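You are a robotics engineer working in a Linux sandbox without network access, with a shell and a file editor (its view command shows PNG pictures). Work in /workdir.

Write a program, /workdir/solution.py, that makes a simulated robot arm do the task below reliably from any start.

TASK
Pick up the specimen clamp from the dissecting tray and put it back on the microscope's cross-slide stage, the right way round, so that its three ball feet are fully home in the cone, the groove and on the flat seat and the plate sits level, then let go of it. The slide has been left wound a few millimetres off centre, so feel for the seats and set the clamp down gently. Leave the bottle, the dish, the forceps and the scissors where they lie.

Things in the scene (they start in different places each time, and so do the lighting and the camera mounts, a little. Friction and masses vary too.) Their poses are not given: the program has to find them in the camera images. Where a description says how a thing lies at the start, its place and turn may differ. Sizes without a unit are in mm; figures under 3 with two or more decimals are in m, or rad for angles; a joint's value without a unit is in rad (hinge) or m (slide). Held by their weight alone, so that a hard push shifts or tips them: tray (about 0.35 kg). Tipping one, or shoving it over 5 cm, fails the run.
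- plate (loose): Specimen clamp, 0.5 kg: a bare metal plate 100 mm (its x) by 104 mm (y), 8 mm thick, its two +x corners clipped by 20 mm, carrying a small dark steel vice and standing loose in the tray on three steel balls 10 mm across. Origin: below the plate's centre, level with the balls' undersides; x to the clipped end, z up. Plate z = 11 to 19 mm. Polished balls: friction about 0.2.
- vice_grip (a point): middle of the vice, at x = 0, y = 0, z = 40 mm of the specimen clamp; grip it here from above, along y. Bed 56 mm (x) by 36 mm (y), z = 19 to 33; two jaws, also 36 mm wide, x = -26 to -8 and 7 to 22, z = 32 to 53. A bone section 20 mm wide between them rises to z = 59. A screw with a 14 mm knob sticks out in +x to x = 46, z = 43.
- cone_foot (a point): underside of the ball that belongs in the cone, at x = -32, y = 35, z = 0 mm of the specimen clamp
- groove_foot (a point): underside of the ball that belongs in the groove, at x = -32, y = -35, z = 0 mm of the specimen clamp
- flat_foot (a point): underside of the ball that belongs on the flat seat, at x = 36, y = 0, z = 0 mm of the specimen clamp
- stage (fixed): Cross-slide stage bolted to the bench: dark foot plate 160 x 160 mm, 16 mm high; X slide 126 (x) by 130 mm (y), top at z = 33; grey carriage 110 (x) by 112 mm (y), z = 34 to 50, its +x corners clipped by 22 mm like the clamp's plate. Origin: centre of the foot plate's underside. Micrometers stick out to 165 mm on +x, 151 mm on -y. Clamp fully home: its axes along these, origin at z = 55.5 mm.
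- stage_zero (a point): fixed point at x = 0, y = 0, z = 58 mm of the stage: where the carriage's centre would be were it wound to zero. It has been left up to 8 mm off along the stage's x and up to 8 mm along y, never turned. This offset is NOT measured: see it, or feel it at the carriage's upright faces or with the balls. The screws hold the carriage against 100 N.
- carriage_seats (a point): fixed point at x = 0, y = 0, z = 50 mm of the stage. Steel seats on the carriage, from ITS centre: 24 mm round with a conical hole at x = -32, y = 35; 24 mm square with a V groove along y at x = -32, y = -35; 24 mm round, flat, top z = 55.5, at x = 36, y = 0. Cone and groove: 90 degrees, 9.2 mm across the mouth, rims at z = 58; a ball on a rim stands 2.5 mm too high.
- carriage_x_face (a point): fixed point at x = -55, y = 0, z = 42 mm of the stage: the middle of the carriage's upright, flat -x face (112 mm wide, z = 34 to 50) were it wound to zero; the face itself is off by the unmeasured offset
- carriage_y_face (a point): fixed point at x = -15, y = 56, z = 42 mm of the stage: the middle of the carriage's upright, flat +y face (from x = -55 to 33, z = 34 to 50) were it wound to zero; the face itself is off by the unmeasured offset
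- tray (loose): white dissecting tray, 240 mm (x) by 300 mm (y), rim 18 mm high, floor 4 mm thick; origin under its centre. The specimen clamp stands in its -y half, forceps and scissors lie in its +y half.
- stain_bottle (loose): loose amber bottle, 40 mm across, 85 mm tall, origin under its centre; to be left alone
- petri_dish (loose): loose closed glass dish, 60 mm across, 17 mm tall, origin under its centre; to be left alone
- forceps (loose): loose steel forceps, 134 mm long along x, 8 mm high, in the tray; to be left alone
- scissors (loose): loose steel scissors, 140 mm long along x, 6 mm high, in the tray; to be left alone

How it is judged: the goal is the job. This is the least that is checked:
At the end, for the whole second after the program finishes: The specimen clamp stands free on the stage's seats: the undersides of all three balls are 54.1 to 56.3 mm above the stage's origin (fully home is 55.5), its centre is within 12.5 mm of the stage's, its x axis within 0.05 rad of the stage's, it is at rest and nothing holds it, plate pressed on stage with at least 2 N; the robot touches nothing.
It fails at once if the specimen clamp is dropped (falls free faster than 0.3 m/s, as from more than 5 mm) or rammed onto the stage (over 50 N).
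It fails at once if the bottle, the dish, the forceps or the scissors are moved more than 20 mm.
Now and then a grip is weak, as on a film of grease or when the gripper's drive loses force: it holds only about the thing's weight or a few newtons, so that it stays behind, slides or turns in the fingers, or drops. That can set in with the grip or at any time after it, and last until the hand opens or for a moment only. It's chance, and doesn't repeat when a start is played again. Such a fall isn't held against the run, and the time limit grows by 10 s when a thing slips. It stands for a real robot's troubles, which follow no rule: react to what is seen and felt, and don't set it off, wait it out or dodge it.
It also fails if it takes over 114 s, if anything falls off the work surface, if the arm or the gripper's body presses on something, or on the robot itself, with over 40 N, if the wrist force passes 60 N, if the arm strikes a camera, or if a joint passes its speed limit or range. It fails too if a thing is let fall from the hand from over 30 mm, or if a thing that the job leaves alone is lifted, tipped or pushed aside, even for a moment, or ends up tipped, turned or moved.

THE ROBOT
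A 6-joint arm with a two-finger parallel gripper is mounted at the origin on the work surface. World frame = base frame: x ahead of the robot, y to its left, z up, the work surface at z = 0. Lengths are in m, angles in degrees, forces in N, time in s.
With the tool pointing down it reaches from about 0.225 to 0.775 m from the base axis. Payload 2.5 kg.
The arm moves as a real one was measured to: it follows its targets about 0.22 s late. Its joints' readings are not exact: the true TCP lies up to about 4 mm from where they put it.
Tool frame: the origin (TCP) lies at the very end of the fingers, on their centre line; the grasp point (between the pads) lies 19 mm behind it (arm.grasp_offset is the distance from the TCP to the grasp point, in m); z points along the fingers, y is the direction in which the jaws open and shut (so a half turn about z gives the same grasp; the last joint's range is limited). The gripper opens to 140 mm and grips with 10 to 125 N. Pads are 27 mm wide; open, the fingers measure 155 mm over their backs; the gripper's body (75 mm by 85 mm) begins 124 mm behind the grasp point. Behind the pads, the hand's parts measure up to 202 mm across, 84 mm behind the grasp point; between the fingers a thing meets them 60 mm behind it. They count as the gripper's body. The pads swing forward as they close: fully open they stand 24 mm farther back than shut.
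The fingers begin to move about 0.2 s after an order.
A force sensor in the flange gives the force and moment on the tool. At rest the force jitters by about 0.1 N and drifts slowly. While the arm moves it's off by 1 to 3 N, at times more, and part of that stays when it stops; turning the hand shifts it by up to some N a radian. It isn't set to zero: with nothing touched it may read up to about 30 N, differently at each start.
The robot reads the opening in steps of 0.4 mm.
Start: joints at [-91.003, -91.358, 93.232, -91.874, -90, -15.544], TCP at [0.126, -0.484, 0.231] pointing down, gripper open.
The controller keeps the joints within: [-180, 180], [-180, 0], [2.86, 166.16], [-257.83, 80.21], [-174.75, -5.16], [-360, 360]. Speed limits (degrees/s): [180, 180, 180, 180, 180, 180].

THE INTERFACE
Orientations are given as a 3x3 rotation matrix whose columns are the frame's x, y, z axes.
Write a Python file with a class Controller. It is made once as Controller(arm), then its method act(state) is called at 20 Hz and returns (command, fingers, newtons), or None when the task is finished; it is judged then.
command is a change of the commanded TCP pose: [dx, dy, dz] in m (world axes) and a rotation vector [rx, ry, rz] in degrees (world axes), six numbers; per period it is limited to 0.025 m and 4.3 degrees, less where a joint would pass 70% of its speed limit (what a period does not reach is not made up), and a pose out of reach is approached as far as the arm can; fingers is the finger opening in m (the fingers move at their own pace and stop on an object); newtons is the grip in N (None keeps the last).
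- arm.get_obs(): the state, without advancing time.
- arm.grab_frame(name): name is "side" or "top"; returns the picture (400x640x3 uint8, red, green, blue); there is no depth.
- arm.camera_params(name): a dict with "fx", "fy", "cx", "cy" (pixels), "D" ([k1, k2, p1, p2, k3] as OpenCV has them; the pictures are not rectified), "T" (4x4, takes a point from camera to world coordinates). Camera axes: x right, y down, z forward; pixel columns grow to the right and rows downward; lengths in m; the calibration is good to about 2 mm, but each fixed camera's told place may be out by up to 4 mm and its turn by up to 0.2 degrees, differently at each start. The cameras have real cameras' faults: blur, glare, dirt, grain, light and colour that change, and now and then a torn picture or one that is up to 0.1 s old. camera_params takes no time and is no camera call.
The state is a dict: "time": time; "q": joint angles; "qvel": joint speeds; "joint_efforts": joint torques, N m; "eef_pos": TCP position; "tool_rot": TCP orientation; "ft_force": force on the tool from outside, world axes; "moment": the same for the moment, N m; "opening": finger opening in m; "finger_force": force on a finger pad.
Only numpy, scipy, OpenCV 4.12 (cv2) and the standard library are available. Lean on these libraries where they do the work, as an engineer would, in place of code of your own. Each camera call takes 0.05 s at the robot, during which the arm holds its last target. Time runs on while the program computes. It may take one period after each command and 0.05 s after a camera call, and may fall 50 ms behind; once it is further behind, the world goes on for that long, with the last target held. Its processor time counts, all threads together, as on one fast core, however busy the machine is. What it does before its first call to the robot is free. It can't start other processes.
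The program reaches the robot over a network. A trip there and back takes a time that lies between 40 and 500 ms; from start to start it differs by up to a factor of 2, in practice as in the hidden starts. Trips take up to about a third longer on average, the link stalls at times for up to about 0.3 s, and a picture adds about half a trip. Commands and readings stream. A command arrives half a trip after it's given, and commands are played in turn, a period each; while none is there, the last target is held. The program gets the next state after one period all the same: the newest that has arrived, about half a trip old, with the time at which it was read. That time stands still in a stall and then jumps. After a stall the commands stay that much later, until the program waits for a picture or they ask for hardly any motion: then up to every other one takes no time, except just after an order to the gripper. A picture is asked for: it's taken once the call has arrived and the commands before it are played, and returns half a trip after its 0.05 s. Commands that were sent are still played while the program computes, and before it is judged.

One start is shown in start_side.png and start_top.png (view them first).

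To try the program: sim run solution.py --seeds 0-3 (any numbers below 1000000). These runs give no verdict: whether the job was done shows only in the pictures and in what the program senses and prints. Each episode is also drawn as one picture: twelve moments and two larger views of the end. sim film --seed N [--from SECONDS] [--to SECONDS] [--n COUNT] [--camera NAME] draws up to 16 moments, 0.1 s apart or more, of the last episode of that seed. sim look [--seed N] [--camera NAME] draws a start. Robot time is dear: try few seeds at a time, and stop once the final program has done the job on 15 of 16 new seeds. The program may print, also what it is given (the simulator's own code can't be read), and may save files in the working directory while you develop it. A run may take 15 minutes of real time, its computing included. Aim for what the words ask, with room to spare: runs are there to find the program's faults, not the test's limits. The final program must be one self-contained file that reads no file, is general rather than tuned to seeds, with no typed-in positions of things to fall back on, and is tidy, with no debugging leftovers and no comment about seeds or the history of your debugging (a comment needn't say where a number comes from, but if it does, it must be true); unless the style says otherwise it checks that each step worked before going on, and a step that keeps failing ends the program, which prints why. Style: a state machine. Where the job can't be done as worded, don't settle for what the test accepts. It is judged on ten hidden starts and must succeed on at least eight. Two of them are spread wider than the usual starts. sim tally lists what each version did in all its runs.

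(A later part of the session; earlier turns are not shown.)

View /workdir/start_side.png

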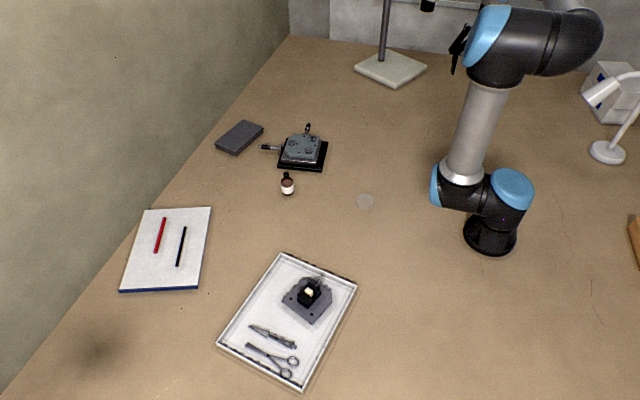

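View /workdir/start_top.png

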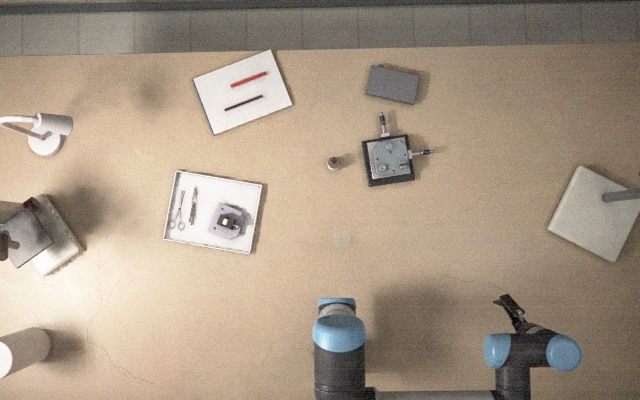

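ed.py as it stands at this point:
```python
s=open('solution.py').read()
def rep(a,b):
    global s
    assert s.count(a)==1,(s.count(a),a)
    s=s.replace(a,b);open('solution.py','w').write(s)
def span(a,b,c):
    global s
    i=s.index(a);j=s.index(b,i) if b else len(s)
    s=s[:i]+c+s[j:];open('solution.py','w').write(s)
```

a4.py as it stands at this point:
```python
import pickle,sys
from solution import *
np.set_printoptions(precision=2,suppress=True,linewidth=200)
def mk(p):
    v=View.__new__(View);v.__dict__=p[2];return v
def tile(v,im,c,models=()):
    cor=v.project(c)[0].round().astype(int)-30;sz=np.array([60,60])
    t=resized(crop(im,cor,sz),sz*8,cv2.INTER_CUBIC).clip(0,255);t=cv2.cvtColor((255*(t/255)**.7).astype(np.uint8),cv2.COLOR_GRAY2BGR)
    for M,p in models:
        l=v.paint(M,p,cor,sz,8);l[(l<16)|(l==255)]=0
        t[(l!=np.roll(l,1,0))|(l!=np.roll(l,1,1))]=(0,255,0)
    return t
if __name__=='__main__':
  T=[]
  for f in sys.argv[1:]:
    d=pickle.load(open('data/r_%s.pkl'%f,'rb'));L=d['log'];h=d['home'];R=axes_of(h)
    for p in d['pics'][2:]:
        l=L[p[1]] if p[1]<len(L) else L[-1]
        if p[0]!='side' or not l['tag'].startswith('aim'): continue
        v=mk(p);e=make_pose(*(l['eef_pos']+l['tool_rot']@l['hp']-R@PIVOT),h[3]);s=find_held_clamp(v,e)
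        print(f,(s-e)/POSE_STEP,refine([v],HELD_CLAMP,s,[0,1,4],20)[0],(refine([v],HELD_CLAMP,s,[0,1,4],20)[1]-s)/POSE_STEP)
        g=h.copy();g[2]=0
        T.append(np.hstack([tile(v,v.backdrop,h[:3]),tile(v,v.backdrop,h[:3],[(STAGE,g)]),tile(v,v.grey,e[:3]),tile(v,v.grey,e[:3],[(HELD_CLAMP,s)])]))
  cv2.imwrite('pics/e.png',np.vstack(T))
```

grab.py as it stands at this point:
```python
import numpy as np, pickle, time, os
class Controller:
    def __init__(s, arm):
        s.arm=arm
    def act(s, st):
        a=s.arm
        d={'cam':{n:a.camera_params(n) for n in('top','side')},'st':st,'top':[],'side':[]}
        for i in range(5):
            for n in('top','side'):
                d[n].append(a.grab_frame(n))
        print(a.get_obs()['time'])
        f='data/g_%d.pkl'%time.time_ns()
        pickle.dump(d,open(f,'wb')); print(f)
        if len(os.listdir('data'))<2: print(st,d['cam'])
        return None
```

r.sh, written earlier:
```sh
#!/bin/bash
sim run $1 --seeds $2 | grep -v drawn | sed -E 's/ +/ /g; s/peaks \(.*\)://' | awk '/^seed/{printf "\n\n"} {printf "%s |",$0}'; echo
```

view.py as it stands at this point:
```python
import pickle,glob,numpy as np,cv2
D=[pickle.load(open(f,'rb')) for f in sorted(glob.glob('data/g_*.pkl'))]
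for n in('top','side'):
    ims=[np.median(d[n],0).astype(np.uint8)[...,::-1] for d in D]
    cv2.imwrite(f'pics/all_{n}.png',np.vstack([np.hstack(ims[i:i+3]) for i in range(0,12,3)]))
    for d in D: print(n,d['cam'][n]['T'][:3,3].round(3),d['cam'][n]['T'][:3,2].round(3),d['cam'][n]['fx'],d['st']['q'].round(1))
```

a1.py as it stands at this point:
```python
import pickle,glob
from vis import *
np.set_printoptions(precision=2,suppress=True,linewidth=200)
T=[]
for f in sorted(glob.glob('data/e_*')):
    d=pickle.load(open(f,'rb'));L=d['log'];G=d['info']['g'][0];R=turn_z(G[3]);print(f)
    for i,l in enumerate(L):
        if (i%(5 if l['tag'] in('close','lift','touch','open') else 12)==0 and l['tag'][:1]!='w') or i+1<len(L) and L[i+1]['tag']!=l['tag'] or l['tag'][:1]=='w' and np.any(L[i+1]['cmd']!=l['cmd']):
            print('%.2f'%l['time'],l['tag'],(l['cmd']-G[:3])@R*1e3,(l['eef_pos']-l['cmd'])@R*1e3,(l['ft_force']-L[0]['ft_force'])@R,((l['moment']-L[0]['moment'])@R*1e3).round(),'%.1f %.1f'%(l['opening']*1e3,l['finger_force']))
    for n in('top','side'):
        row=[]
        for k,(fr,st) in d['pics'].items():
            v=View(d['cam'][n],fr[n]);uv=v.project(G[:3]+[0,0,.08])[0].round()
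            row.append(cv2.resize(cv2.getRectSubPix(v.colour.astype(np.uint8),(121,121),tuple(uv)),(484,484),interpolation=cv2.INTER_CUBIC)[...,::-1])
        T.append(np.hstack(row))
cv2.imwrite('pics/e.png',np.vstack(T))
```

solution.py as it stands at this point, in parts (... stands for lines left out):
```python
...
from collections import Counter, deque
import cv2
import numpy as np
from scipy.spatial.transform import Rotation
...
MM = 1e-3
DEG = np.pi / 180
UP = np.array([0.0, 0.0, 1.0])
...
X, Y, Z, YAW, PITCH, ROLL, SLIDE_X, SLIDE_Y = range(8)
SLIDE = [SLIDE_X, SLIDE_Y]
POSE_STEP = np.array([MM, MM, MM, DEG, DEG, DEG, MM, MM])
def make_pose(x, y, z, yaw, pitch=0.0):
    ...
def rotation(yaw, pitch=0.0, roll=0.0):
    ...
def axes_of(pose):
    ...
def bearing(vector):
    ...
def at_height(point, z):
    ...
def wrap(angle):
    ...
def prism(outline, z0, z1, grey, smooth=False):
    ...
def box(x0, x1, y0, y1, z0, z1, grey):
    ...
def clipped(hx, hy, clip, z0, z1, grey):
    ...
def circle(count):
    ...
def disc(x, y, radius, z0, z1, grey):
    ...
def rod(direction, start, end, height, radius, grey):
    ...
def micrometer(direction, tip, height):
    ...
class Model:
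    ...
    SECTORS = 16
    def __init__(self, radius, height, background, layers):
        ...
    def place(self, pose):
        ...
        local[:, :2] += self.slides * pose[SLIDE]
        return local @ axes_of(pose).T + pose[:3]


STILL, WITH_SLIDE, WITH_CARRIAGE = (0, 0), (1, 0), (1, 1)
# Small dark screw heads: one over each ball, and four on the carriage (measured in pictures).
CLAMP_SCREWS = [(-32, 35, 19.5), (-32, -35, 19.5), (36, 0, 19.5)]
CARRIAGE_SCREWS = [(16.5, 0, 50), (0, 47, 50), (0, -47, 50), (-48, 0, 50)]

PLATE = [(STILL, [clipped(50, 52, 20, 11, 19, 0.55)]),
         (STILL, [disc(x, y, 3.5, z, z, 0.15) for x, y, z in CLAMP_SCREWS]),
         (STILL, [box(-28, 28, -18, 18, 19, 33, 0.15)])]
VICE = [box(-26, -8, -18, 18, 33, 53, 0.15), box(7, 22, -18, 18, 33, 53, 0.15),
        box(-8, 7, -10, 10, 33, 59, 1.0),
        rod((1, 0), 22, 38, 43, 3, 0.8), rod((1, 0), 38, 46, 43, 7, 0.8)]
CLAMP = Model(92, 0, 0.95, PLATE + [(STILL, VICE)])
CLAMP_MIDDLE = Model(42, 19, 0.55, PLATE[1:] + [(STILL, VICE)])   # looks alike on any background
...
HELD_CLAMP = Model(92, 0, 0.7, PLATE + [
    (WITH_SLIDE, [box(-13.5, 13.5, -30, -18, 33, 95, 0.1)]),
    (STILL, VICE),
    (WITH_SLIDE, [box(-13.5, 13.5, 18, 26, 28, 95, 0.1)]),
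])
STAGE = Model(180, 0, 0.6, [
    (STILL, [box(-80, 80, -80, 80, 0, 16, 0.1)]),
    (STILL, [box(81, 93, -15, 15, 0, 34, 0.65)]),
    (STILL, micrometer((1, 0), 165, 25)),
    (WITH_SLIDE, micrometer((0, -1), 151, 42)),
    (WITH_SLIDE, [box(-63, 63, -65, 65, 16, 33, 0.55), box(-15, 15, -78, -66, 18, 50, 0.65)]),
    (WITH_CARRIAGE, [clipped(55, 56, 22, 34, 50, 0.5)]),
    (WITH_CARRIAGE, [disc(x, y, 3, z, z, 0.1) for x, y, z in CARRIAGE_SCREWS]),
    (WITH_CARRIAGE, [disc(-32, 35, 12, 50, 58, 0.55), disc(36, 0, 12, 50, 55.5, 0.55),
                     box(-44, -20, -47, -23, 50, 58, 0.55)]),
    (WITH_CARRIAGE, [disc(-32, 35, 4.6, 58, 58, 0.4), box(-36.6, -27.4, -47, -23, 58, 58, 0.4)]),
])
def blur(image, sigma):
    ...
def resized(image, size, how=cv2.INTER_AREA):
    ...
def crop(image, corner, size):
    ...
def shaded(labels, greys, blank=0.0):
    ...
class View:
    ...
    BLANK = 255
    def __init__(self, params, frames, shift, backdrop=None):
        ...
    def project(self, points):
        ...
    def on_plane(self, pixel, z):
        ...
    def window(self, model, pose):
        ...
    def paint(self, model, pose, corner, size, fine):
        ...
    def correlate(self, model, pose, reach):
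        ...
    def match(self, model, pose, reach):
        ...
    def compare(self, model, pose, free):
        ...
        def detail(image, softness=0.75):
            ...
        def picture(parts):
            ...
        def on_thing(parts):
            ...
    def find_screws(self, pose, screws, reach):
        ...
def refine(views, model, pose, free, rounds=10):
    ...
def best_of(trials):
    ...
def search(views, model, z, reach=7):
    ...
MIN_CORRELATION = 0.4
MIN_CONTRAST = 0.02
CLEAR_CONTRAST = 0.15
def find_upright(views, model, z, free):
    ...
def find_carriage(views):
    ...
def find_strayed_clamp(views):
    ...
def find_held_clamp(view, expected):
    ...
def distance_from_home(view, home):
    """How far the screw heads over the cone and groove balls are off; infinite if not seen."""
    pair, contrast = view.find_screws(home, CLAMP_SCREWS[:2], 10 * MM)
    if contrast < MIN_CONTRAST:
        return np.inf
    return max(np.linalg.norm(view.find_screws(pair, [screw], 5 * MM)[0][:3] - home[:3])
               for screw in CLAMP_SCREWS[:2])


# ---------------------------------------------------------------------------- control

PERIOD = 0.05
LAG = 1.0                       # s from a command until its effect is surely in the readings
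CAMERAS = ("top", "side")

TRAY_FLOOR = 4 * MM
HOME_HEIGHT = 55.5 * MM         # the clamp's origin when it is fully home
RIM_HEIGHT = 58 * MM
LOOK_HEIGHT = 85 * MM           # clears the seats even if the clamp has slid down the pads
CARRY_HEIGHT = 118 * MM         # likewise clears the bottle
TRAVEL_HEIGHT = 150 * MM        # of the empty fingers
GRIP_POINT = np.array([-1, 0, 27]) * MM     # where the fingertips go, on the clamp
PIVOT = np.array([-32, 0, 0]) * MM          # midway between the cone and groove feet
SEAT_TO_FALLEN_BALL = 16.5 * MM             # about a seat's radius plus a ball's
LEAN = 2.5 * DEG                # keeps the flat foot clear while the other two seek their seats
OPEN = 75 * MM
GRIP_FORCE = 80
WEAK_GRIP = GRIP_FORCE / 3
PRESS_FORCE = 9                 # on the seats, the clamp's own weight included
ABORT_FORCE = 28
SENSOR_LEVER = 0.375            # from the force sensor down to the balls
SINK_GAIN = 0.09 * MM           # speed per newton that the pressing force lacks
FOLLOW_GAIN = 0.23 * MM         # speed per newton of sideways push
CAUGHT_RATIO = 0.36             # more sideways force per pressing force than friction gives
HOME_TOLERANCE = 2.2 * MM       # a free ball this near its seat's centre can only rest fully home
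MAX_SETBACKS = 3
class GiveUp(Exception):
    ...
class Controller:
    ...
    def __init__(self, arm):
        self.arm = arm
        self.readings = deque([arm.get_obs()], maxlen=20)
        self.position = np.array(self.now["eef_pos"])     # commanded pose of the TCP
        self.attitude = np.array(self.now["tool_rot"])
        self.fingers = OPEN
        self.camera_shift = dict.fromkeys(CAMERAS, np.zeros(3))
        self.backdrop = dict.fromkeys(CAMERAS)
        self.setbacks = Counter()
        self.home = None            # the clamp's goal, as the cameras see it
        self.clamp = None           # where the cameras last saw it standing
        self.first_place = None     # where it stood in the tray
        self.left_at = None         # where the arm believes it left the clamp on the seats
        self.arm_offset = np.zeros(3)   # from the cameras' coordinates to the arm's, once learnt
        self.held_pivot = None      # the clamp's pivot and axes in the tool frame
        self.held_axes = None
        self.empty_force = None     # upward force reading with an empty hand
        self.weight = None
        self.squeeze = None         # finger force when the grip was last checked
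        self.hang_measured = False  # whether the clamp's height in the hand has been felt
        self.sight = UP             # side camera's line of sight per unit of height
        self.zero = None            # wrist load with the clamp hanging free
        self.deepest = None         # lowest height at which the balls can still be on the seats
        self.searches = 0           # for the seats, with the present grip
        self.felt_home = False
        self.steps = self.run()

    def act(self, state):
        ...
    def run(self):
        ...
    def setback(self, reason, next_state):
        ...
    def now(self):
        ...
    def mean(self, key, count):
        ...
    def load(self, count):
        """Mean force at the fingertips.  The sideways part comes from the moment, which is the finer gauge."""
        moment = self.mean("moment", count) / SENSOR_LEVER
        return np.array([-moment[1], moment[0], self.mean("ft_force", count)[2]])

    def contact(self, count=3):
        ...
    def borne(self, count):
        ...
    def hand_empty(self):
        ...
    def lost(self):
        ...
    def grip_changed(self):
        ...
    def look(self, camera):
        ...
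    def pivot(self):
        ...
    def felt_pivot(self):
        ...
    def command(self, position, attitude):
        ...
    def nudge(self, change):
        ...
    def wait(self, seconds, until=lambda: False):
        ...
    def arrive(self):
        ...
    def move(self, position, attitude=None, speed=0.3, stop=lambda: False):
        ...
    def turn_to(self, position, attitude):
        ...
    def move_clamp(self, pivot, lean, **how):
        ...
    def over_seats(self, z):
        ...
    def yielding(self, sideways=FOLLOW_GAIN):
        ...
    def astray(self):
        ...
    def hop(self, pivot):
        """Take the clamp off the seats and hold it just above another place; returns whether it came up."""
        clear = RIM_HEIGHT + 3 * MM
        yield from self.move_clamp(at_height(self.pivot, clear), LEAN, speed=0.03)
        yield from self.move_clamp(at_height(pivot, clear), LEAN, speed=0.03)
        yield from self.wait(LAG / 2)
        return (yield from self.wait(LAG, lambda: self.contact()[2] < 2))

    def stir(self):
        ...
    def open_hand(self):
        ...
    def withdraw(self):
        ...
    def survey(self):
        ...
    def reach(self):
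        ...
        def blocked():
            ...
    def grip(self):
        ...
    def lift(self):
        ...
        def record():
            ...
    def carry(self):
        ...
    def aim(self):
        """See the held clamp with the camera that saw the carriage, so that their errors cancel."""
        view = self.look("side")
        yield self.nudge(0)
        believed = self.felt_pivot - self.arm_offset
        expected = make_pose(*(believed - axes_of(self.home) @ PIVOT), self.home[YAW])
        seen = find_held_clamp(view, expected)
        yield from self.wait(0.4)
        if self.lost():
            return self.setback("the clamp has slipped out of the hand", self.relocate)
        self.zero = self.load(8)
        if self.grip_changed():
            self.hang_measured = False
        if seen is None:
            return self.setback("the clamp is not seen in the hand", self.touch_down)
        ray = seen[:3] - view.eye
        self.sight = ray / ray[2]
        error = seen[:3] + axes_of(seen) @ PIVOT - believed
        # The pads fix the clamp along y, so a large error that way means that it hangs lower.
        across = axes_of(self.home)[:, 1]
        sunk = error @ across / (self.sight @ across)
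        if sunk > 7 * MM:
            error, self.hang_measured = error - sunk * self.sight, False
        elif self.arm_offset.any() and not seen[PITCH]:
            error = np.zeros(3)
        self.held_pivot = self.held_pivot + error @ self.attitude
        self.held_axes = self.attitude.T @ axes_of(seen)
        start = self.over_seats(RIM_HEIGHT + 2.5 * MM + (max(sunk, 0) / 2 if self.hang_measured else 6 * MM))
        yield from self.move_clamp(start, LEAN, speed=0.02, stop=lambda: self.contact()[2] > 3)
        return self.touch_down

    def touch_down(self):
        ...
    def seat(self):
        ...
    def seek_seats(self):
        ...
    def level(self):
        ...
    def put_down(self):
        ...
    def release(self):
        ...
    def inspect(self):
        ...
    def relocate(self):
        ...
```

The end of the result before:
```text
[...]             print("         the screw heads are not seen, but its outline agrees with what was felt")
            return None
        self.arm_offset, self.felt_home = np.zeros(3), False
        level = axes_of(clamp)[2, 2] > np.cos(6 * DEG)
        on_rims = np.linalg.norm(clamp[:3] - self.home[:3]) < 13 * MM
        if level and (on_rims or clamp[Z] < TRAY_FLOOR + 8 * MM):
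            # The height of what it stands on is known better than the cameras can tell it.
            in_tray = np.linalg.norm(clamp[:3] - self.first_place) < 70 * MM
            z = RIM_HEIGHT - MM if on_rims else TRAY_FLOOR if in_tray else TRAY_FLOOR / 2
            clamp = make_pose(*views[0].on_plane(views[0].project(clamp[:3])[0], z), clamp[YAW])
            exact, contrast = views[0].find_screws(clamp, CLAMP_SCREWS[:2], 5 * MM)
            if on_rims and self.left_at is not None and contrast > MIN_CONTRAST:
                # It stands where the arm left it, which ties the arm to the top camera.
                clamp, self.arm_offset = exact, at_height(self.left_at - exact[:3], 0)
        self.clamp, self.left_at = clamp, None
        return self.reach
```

```bash
cd /workdir; python3 - <<'E'
from ed import *
rep("[(16.5, 0, 50), (0, 47, 50), (0, -47, 50), (-48, 0, 50)]","[(16.5, 0, 50.5), (0, 47, 50.5), (0, -47, 50.5), (-48, 0, 50.5)]")
rep('''    if contrast < MIN_CONTRAST:
        return np.inf''','''    # The empty seats are dark in much the same places, so the vice must be seen as well.
    if contrast < MIN_CONTRAST or view.match(CLAMP_MIDDLE, pair, 1)[0] < MIN_CORRELATION:
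        return np.inf''')
rep("LOOK_HEIGHT = 85","LOOK_HEIGHT = 90")
rep('''            return self.setback("the clamp is not seen in the hand", self.touch_down)
''','''            print("         the clamp is not seen in the hand: going by feel alone")
            seen, self.hang_measured = expected, False
''')
rep('"""Mean force at the fingertips.  The sideways part comes from the moment, which is the finer gauge."""','"""Mean force on the tool; the sideways part comes from the moment, the finer gauge."""')
rep('"""Take the clamp off the seats and hold it just above another place; returns whether it came up."""','"""Lift the clamp just off the seats and shift it; returns whether it came up."""')
rep('''        start = self.over_seats(RIM_HEIGHT + 2.5 * MM + (max(sunk, 0) / 2 if self.hang_measured else 6 * MM))
''','''        doubt = max(sunk, 0) / 2 if self.hang_measured else 6 * MM
        start = self.over_seats(RIM_HEIGHT + 2.5 * MM + doubt)
''')
rep("# s from a command until its effect is surely in the readings","# s allowed from a command until its effect is in the readings")
rep("# for the seats, with the present grip","# failed tries at seating with the present grip")
E
cat > a7.py <<'E'
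import glob
from a4 import *
for f in sorted(glob.glob('data/r_*')):
    d=pickle.load(open(f,'rb'));h=d['home'];a=mk(d['pics'][0]);b=mk(d['pics'][-1])
    print(f,*['%.2f %.2f %.1f |'%(v.match(CLAMP_MIDDLE,h,1)[0],v.find_screws(h,CLAMP_SCREWS[:2],.01)[1],distance_from_home(v,h)*1e3) for v in(a,b)])
E
python3 a7.py; ./r.sh solution.py 100-107
```

```text
data/r_376513.pkl 0.11 0.16 inf | 0.82 0.51 0.5 |
data/r_379860.pkl 0.07 0.20 inf | 0.85 0.51 0.7 |
data/r_384497.pkl 0.08 0.13 inf | 0.86 0.54 0.8 |
data/r_386228.pkl 0.07 0.16 inf | 0.88 0.42 0.3 |
data/r_387275.pkl 0.16 0.17 inf | 0.88 0.46 1.0 |
data/r_388129.pkl 0.08 0.12 inf | 0.91 0.44 0.8 |
data/r_388890.pkl 0.07 0.08 inf | 0.84 0.50 0.4 |
data/r_390552.pkl 0.04 0.09 inf | 0.91 0.43 1.0 |
data/r_398817.pkl 0.05 0.12 inf | 0.83 0.52 0.6 |
data/r_402153.pkl 0.10 0.16 inf | 0.90 0.45 0.6 |
data/r_409624.pkl 0.10 0.12 inf | 0.85 0.44 0.6 |
data/r_410173.pkl 0.10 0.14 inf | 0.90 0.46 0.5 |
data/r_412492.pkl 0.08 0.11 inf | 0.91 0.44 0.4 |
data/r_414831.pkl 0.06 0.18 inf | 0.87 0.47 0.4 |
data/r_416180.pkl 0.05 0.14 inf | 0.90 0.63 0.6 |


seed 100: ran (57.02 s, 5.97 s of it while the program computed) |  {'wrist_N': 10.93, 'joint_speed': 0.36} | printed: | 0.0 s survey | the clamp is not seen in the tray | 4.6 s survey | 11.9 s reach | 22.3 s grip | 23.6 s lift | 25.4 s carry | 30.7 s aim | 36.5 s touch_down | 40.3 s seat | 46.1 s level | 49.7 s release | 52.6 s inspect | the balls are seen within 0.3 mm of their seats' centres | Done: the clamp is home on its seats. |

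seed 101: ran (63.43 s, 5.78 s of it while the program computed) |  {'wrist_N': 8.9, 'joint_speed': 0.38} | printed: | 0.0 s survey | 3.0 s reach | 13.2 s grip | 14.2 s lift | the clamp does not come up with the hand | 16.1 s put_down | 16.8 s release | 21.0 s relocate | 24.1 s reach | 32.8 s grip | 33.8 s lift | 35.6 s carry | 39.9 s aim | 44.9 s touch_down | 48.9 s seat | 53.8 s level | 57.1 s release | 60.2 s inspect | the balls are seen within 0.8 mm of their seats' centres | Done: the clamp is home on its seats. |

seed 102: ran (44.75 s, 3.27 s of it while the program computed) |  {'wrist_N': 13.19, 'joint_speed': 0.58} | printed: | 0.0 s survey | 2.8 s reach | 12.6 s grip | 13.6 s lift | 15.4 s carry | 20.4 s aim | 25.2 s touch_down | 28.2 s seat | 35.0 s level | 39.0 s release | 41.5 s inspect | the balls are seen within 0.6 mm of their seats' centres | Done: the clamp is home on its seats. |

seed 103: ran (59.43 s, 4.27 s of it while the program computed) |  {'wrist_N': 9.75, 'joint_speed': 0.27} | printed: | 0.0 s survey | 2.8 s reach | 13.4 s grip | 14.3 s lift | 16.2 s carry | 21.0 s aim | 25.8 s touch_down | 28.1 s seat | 33.4 s seek_seats | 41.1 s seat | 49.7 s level | 53.4 s release | 56.3 s inspect | the balls are seen within 0.6 mm of their seats' centres | Done: the clamp is home on its seats. |

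seed 104: ran (44.87 s, 3.14 s of it while the program computed) |  {'wrist_N': 10.54, 'joint_speed': 0.26} | printed: | 0.0 s survey | 3.1 s reach | 13.0 s grip | 14.0 s lift | 15.8 s carry | 20.7 s aim | 25.6 s touch_down | 29.2 s seat | 35.3 s level | 38.5 s release | 41.6 s inspect | the balls are seen within 0.3 mm of their seats' centres | Done: the clamp is home on its seats. |

seed 105: ran (48.21 s, 3.24 s of it while the program computed) |  {'wrist_N': 12.54, 'joint_speed': 0.52} | printed: | 0.0 s survey | 4.1 s reach | 14.1 s grip | 15.2 s lift | 17.1 s carry | 21.8 s aim | 27.3 s touch_down | 31.4 s seat | 37.1 s level | 41.1 s release | 44.2 s inspect | the balls are seen within 0.8 mm of their seats' centres | Done: the clamp is home on its seats. |

seed 106: ran (48.43 s, 3.42 s of it while the program computed) |  {'wrist_N': 11.58, 'joint_speed': 0.57} | printed: | 0.0 s survey | 3.4 s reach | 13.7 s grip | 14.8 s lift | 16.6 s carry | 22.2 s aim | 27.5 s touch_down | 30.7 s seat | 37.6 s level | 41.8 s release | 44.8 s inspect | the balls are seen within 0.4 mm of their seats' centres | Done: the clamp is home on its seats. |

seed 107: ran (46.77 s, 3.12 s of it while the program computed) |  {'wrist_N': 12.38, 'joint_speed': 0.28} | printed: | 0.0 s survey | 3.5 s reach | 13.3 s grip | 14.4 s lift | 16.2 s carry | 21.4 s aim | 26.5 s touch_down | 30.3 s seat | 36.5 s level | 40.4 s release | 43.2 s inspect | the balls are seen within 0.3 mm of their seats' centres | Done: the clamp is home on its seats. |8 run |
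```

```bash
cd /workdir; sed -i 's/range(5)/range(3)/; s/g_%d/h_%d/' grab.py; sim run grab.py --seeds 100-100 | grep data; sim run grab.py --seeds 103-103 | grep data; sim run grab.py --seeds 200-223 | tail -1
cat > t4.py <<'E'
import glob,time
from a4 import *
T=[]
for i,fn in enumerate(sorted(glob.glob('data/h_*.pkl'))+(sorted(glob.glob('data/g_*.pkl')) if len(sys.argv)>1 else [])):
    d=pickle.load(open(fn,'rb'));V=[View(d['cam'][n],d[n][:3],0) for n in('top','side')]
    t=time.process_time();c=find_upright(V,CLAMP,.004,[0,1,3]);g=find_carriage(V);t=time.process_time()-t
    print(i,'%.1f'%t,'%.2f %.2f'%(search(V,CLAMP,.004)[0][0],search(V,STAGE,0)[0][0]),end=' ')
    if c: print((c[0]/POSE_STEP)[[0,1,3]].round(),((c[1]-c[0])/POSE_STEP)[[0,1,3]].round(1),np.array([v.find_screws(p,CLAMP_SCREWS[:2],.005)[1] for v,p in zip(V,c)]),end=' | ')
    print((g[0]/POSE_STEP)[[0,1,3]].round(),((g[1]-g[0])/POSE_STEP)[:2].round(1),np.array([v.find_screws(p,CARRIAGE_SCREWS,.002)[1] for v,p in zip(V,g)]))
    if i<2: T.append(np.hstack([np.median(d[n],0).astype(np.uint8)[...,::-1] for n in('top','side')]))
cv2.imwrite('pics/e.png',cv2.resize(np.vstack(T),None,fx=1.5,fy=1.5))
E
OPENBLAS_NUM_THREADS=1 python3 t4.py
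```

View /workdir/pics/e.png

```text
    data/h_1799217747447244765.pkl
    data/h_1799217753032858862.pkl
24 run
0 2.3 0.59 0.77 [392. 338.  77.] [2.7 7.7 1.9] [0.35 0.77] | [ 567. -209.  342.] [2.1 9.4] [0.4  0.24]
1 3.0 0.67 0.68 [528. 183. 131.] [-3.9 -4.7  0.1] [0.31 0.51] | [ 557. -290.   14.] [-3.1 -4.5] [0.34 0.22]
2 2.5 0.66 0.72 [568. 276. 152.] [2.5 9.1 0.4] [0.5  0.23] | [ 483. -127.  347.] [ 2.3 12.3] [0.29 0.36]
3 2.0 0.71 0.73 [554. 199. 259.] [ 0.1  3.8 -0.5] [0.32 0.78] | [ 400. -347.    7.] [-1.9  5.2] [0.41 0.24]
4 2.9 0.62 0.66 [519. 384.  44.] [ 1.1 -6.8  0.2] [0.44 0.75] | [ 460. -105.   -4.] [-2.8 -7.1] [0.34 0.38]
5 2.3 0.72 0.75 [496. 189. 335.] [ 2.1  1.8 -0.2] [0.55 0.91] | [ 502. -203.    4.] [2.2 1.7] [0.37 0.38]
6 2.1 0.55 0.78 [523. 251. 306.] [6. 6. 0.] [0.41 0.23] | [ 453. -286.    3.] [5.7 6.7] [0.31 0.27]
7 2.2 0.57 0.77 [632. 245. 332.] [-4.3  4.2 -0.6] [0.11 0.58] | [ 541. -101.  349.] [-5.1  6. ] [0.39 0.43]
8 2.3 0.75 0.70 [547. 195. 256.] [ 0.1 -3.1  0.5] [0.42 0.57] | [ 610. -146.  353.] [-2.5 -5.1] [0.32 0.29]
9 2.3 0.70 0.74 [565. 262. 216.] [-1.2 -0.3  1.1] [0.31 0.97] | [ 595. -343.  348.] [-2.3  4.3] [0.35 0.09]
10 2.4 0.64 0.69 [562. 357. 200.] [5.4 1.1 1. ] [0.2  0.24] | [ 505. -110.    2.] [ 5.9 -0. ] [0.33 0.35]
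11 2.3 0.65 0.71 [413. 245. 138.] [ 1.7  8.9 -0.8] [0.47 0.57] | [ 589. -300.    5.] [3.  6.7] [0.38 0.19]
12 2.3 0.68 0.80 [490. 282. 190.] [ 0.6  4.9 -0.4] [0.55 0.55] | [ 474. -166.  340.] [0.7 1.7] [0.3  0.29]
13 3.5 0.68 0.63 [497. 264. 342.] [ 3.3  1.6 -0.5] [0.22 0.29] | [ 608. -239.    6.] [  4.4 -13.8] [0.23 0.  ]
14 2.6 0.71 0.83 [514. 212.  93.] [-3.2  5.5 -0. ] [0.37 0.92] | [ 412. -347.   11.] [-1.8  8.5] [0.36 0.17]
15 2.1 0.61 0.85 [509. 160. 177.] [-0.3 -6.6  1.2] [0.47 0.24] | [ 459. -228.   11.] [-1.  -7.8] [0.33 0.22]
16 2.2 0.63 0.82 [583. 315. 299.] [4.4 4.2 0.6] [0.48 0.72] | [ 572. -199.   11.] [5.3 6.2] [0.36 0.29]
17 2.5 0.74 0.87 [519. 209.  35.] [ 5.8  5.9 -0.8] [0.44 0.58] | [ 498. -339.  342.] [5.2 5.7] [0.38 0.26]
18 2.5 0.65 0.75 [483. 178.  15.] [-1.  -3.7 -0.6] [0.47 0.64] | [ 541. -309.    4.] [-1.1 -5.3] [0.31 0.23]
19 3.0 0.64 0.65 [444. 236. 263.] [-5.1  6.3  0.1] [0.36 0.13] | [ 522. -278.    5.] [-6.   8.5] [0.25 0.15]
20 2.8 0.63 0.66 [486. 337. 205.] [-2.5 -7.   0. ] [0.46 0.2 ] | [ 603. -129.    6.] [-1.5 -8.8] [0.27 0.22]
21 2.2 0.76 0.82 [551. 176.  57.] [ 3.1  0.4 -0.1] [0.46 0.43] | [ 484. -273.   20.] [0.7 0.9] [0.33 0.26]
22 2.5 0.68 0.85 [442. 281.  73.] [-1.1 -4.3  0.2] [0.49 0.44] | [ 558. -307.  348.] [-3.1 -6.4] [0.33 0.23]
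23 3.0 0.71 0.66 [535. 288.  11.] [ 0.7  3.8 -0.3] [0.28 0.88] | [ 414. -274.   15.] [0.3 3.5] [0.37 0.25]
24 2.2 0.65 0.80 [495. 208. 342.] [ 2.2  1.8 -0.4] [0.48 0.69] | [ 563. -330.  352.] [4.4 0.6] [0.38 0.16]
25 2.2 0.65 0.74 [442. 342. 181.] [-1.8 -3.2  0.6] [0.56 0.74] | [ 469. -112.  353.] [-0.1 -2.5] [0.41 0.41]
```

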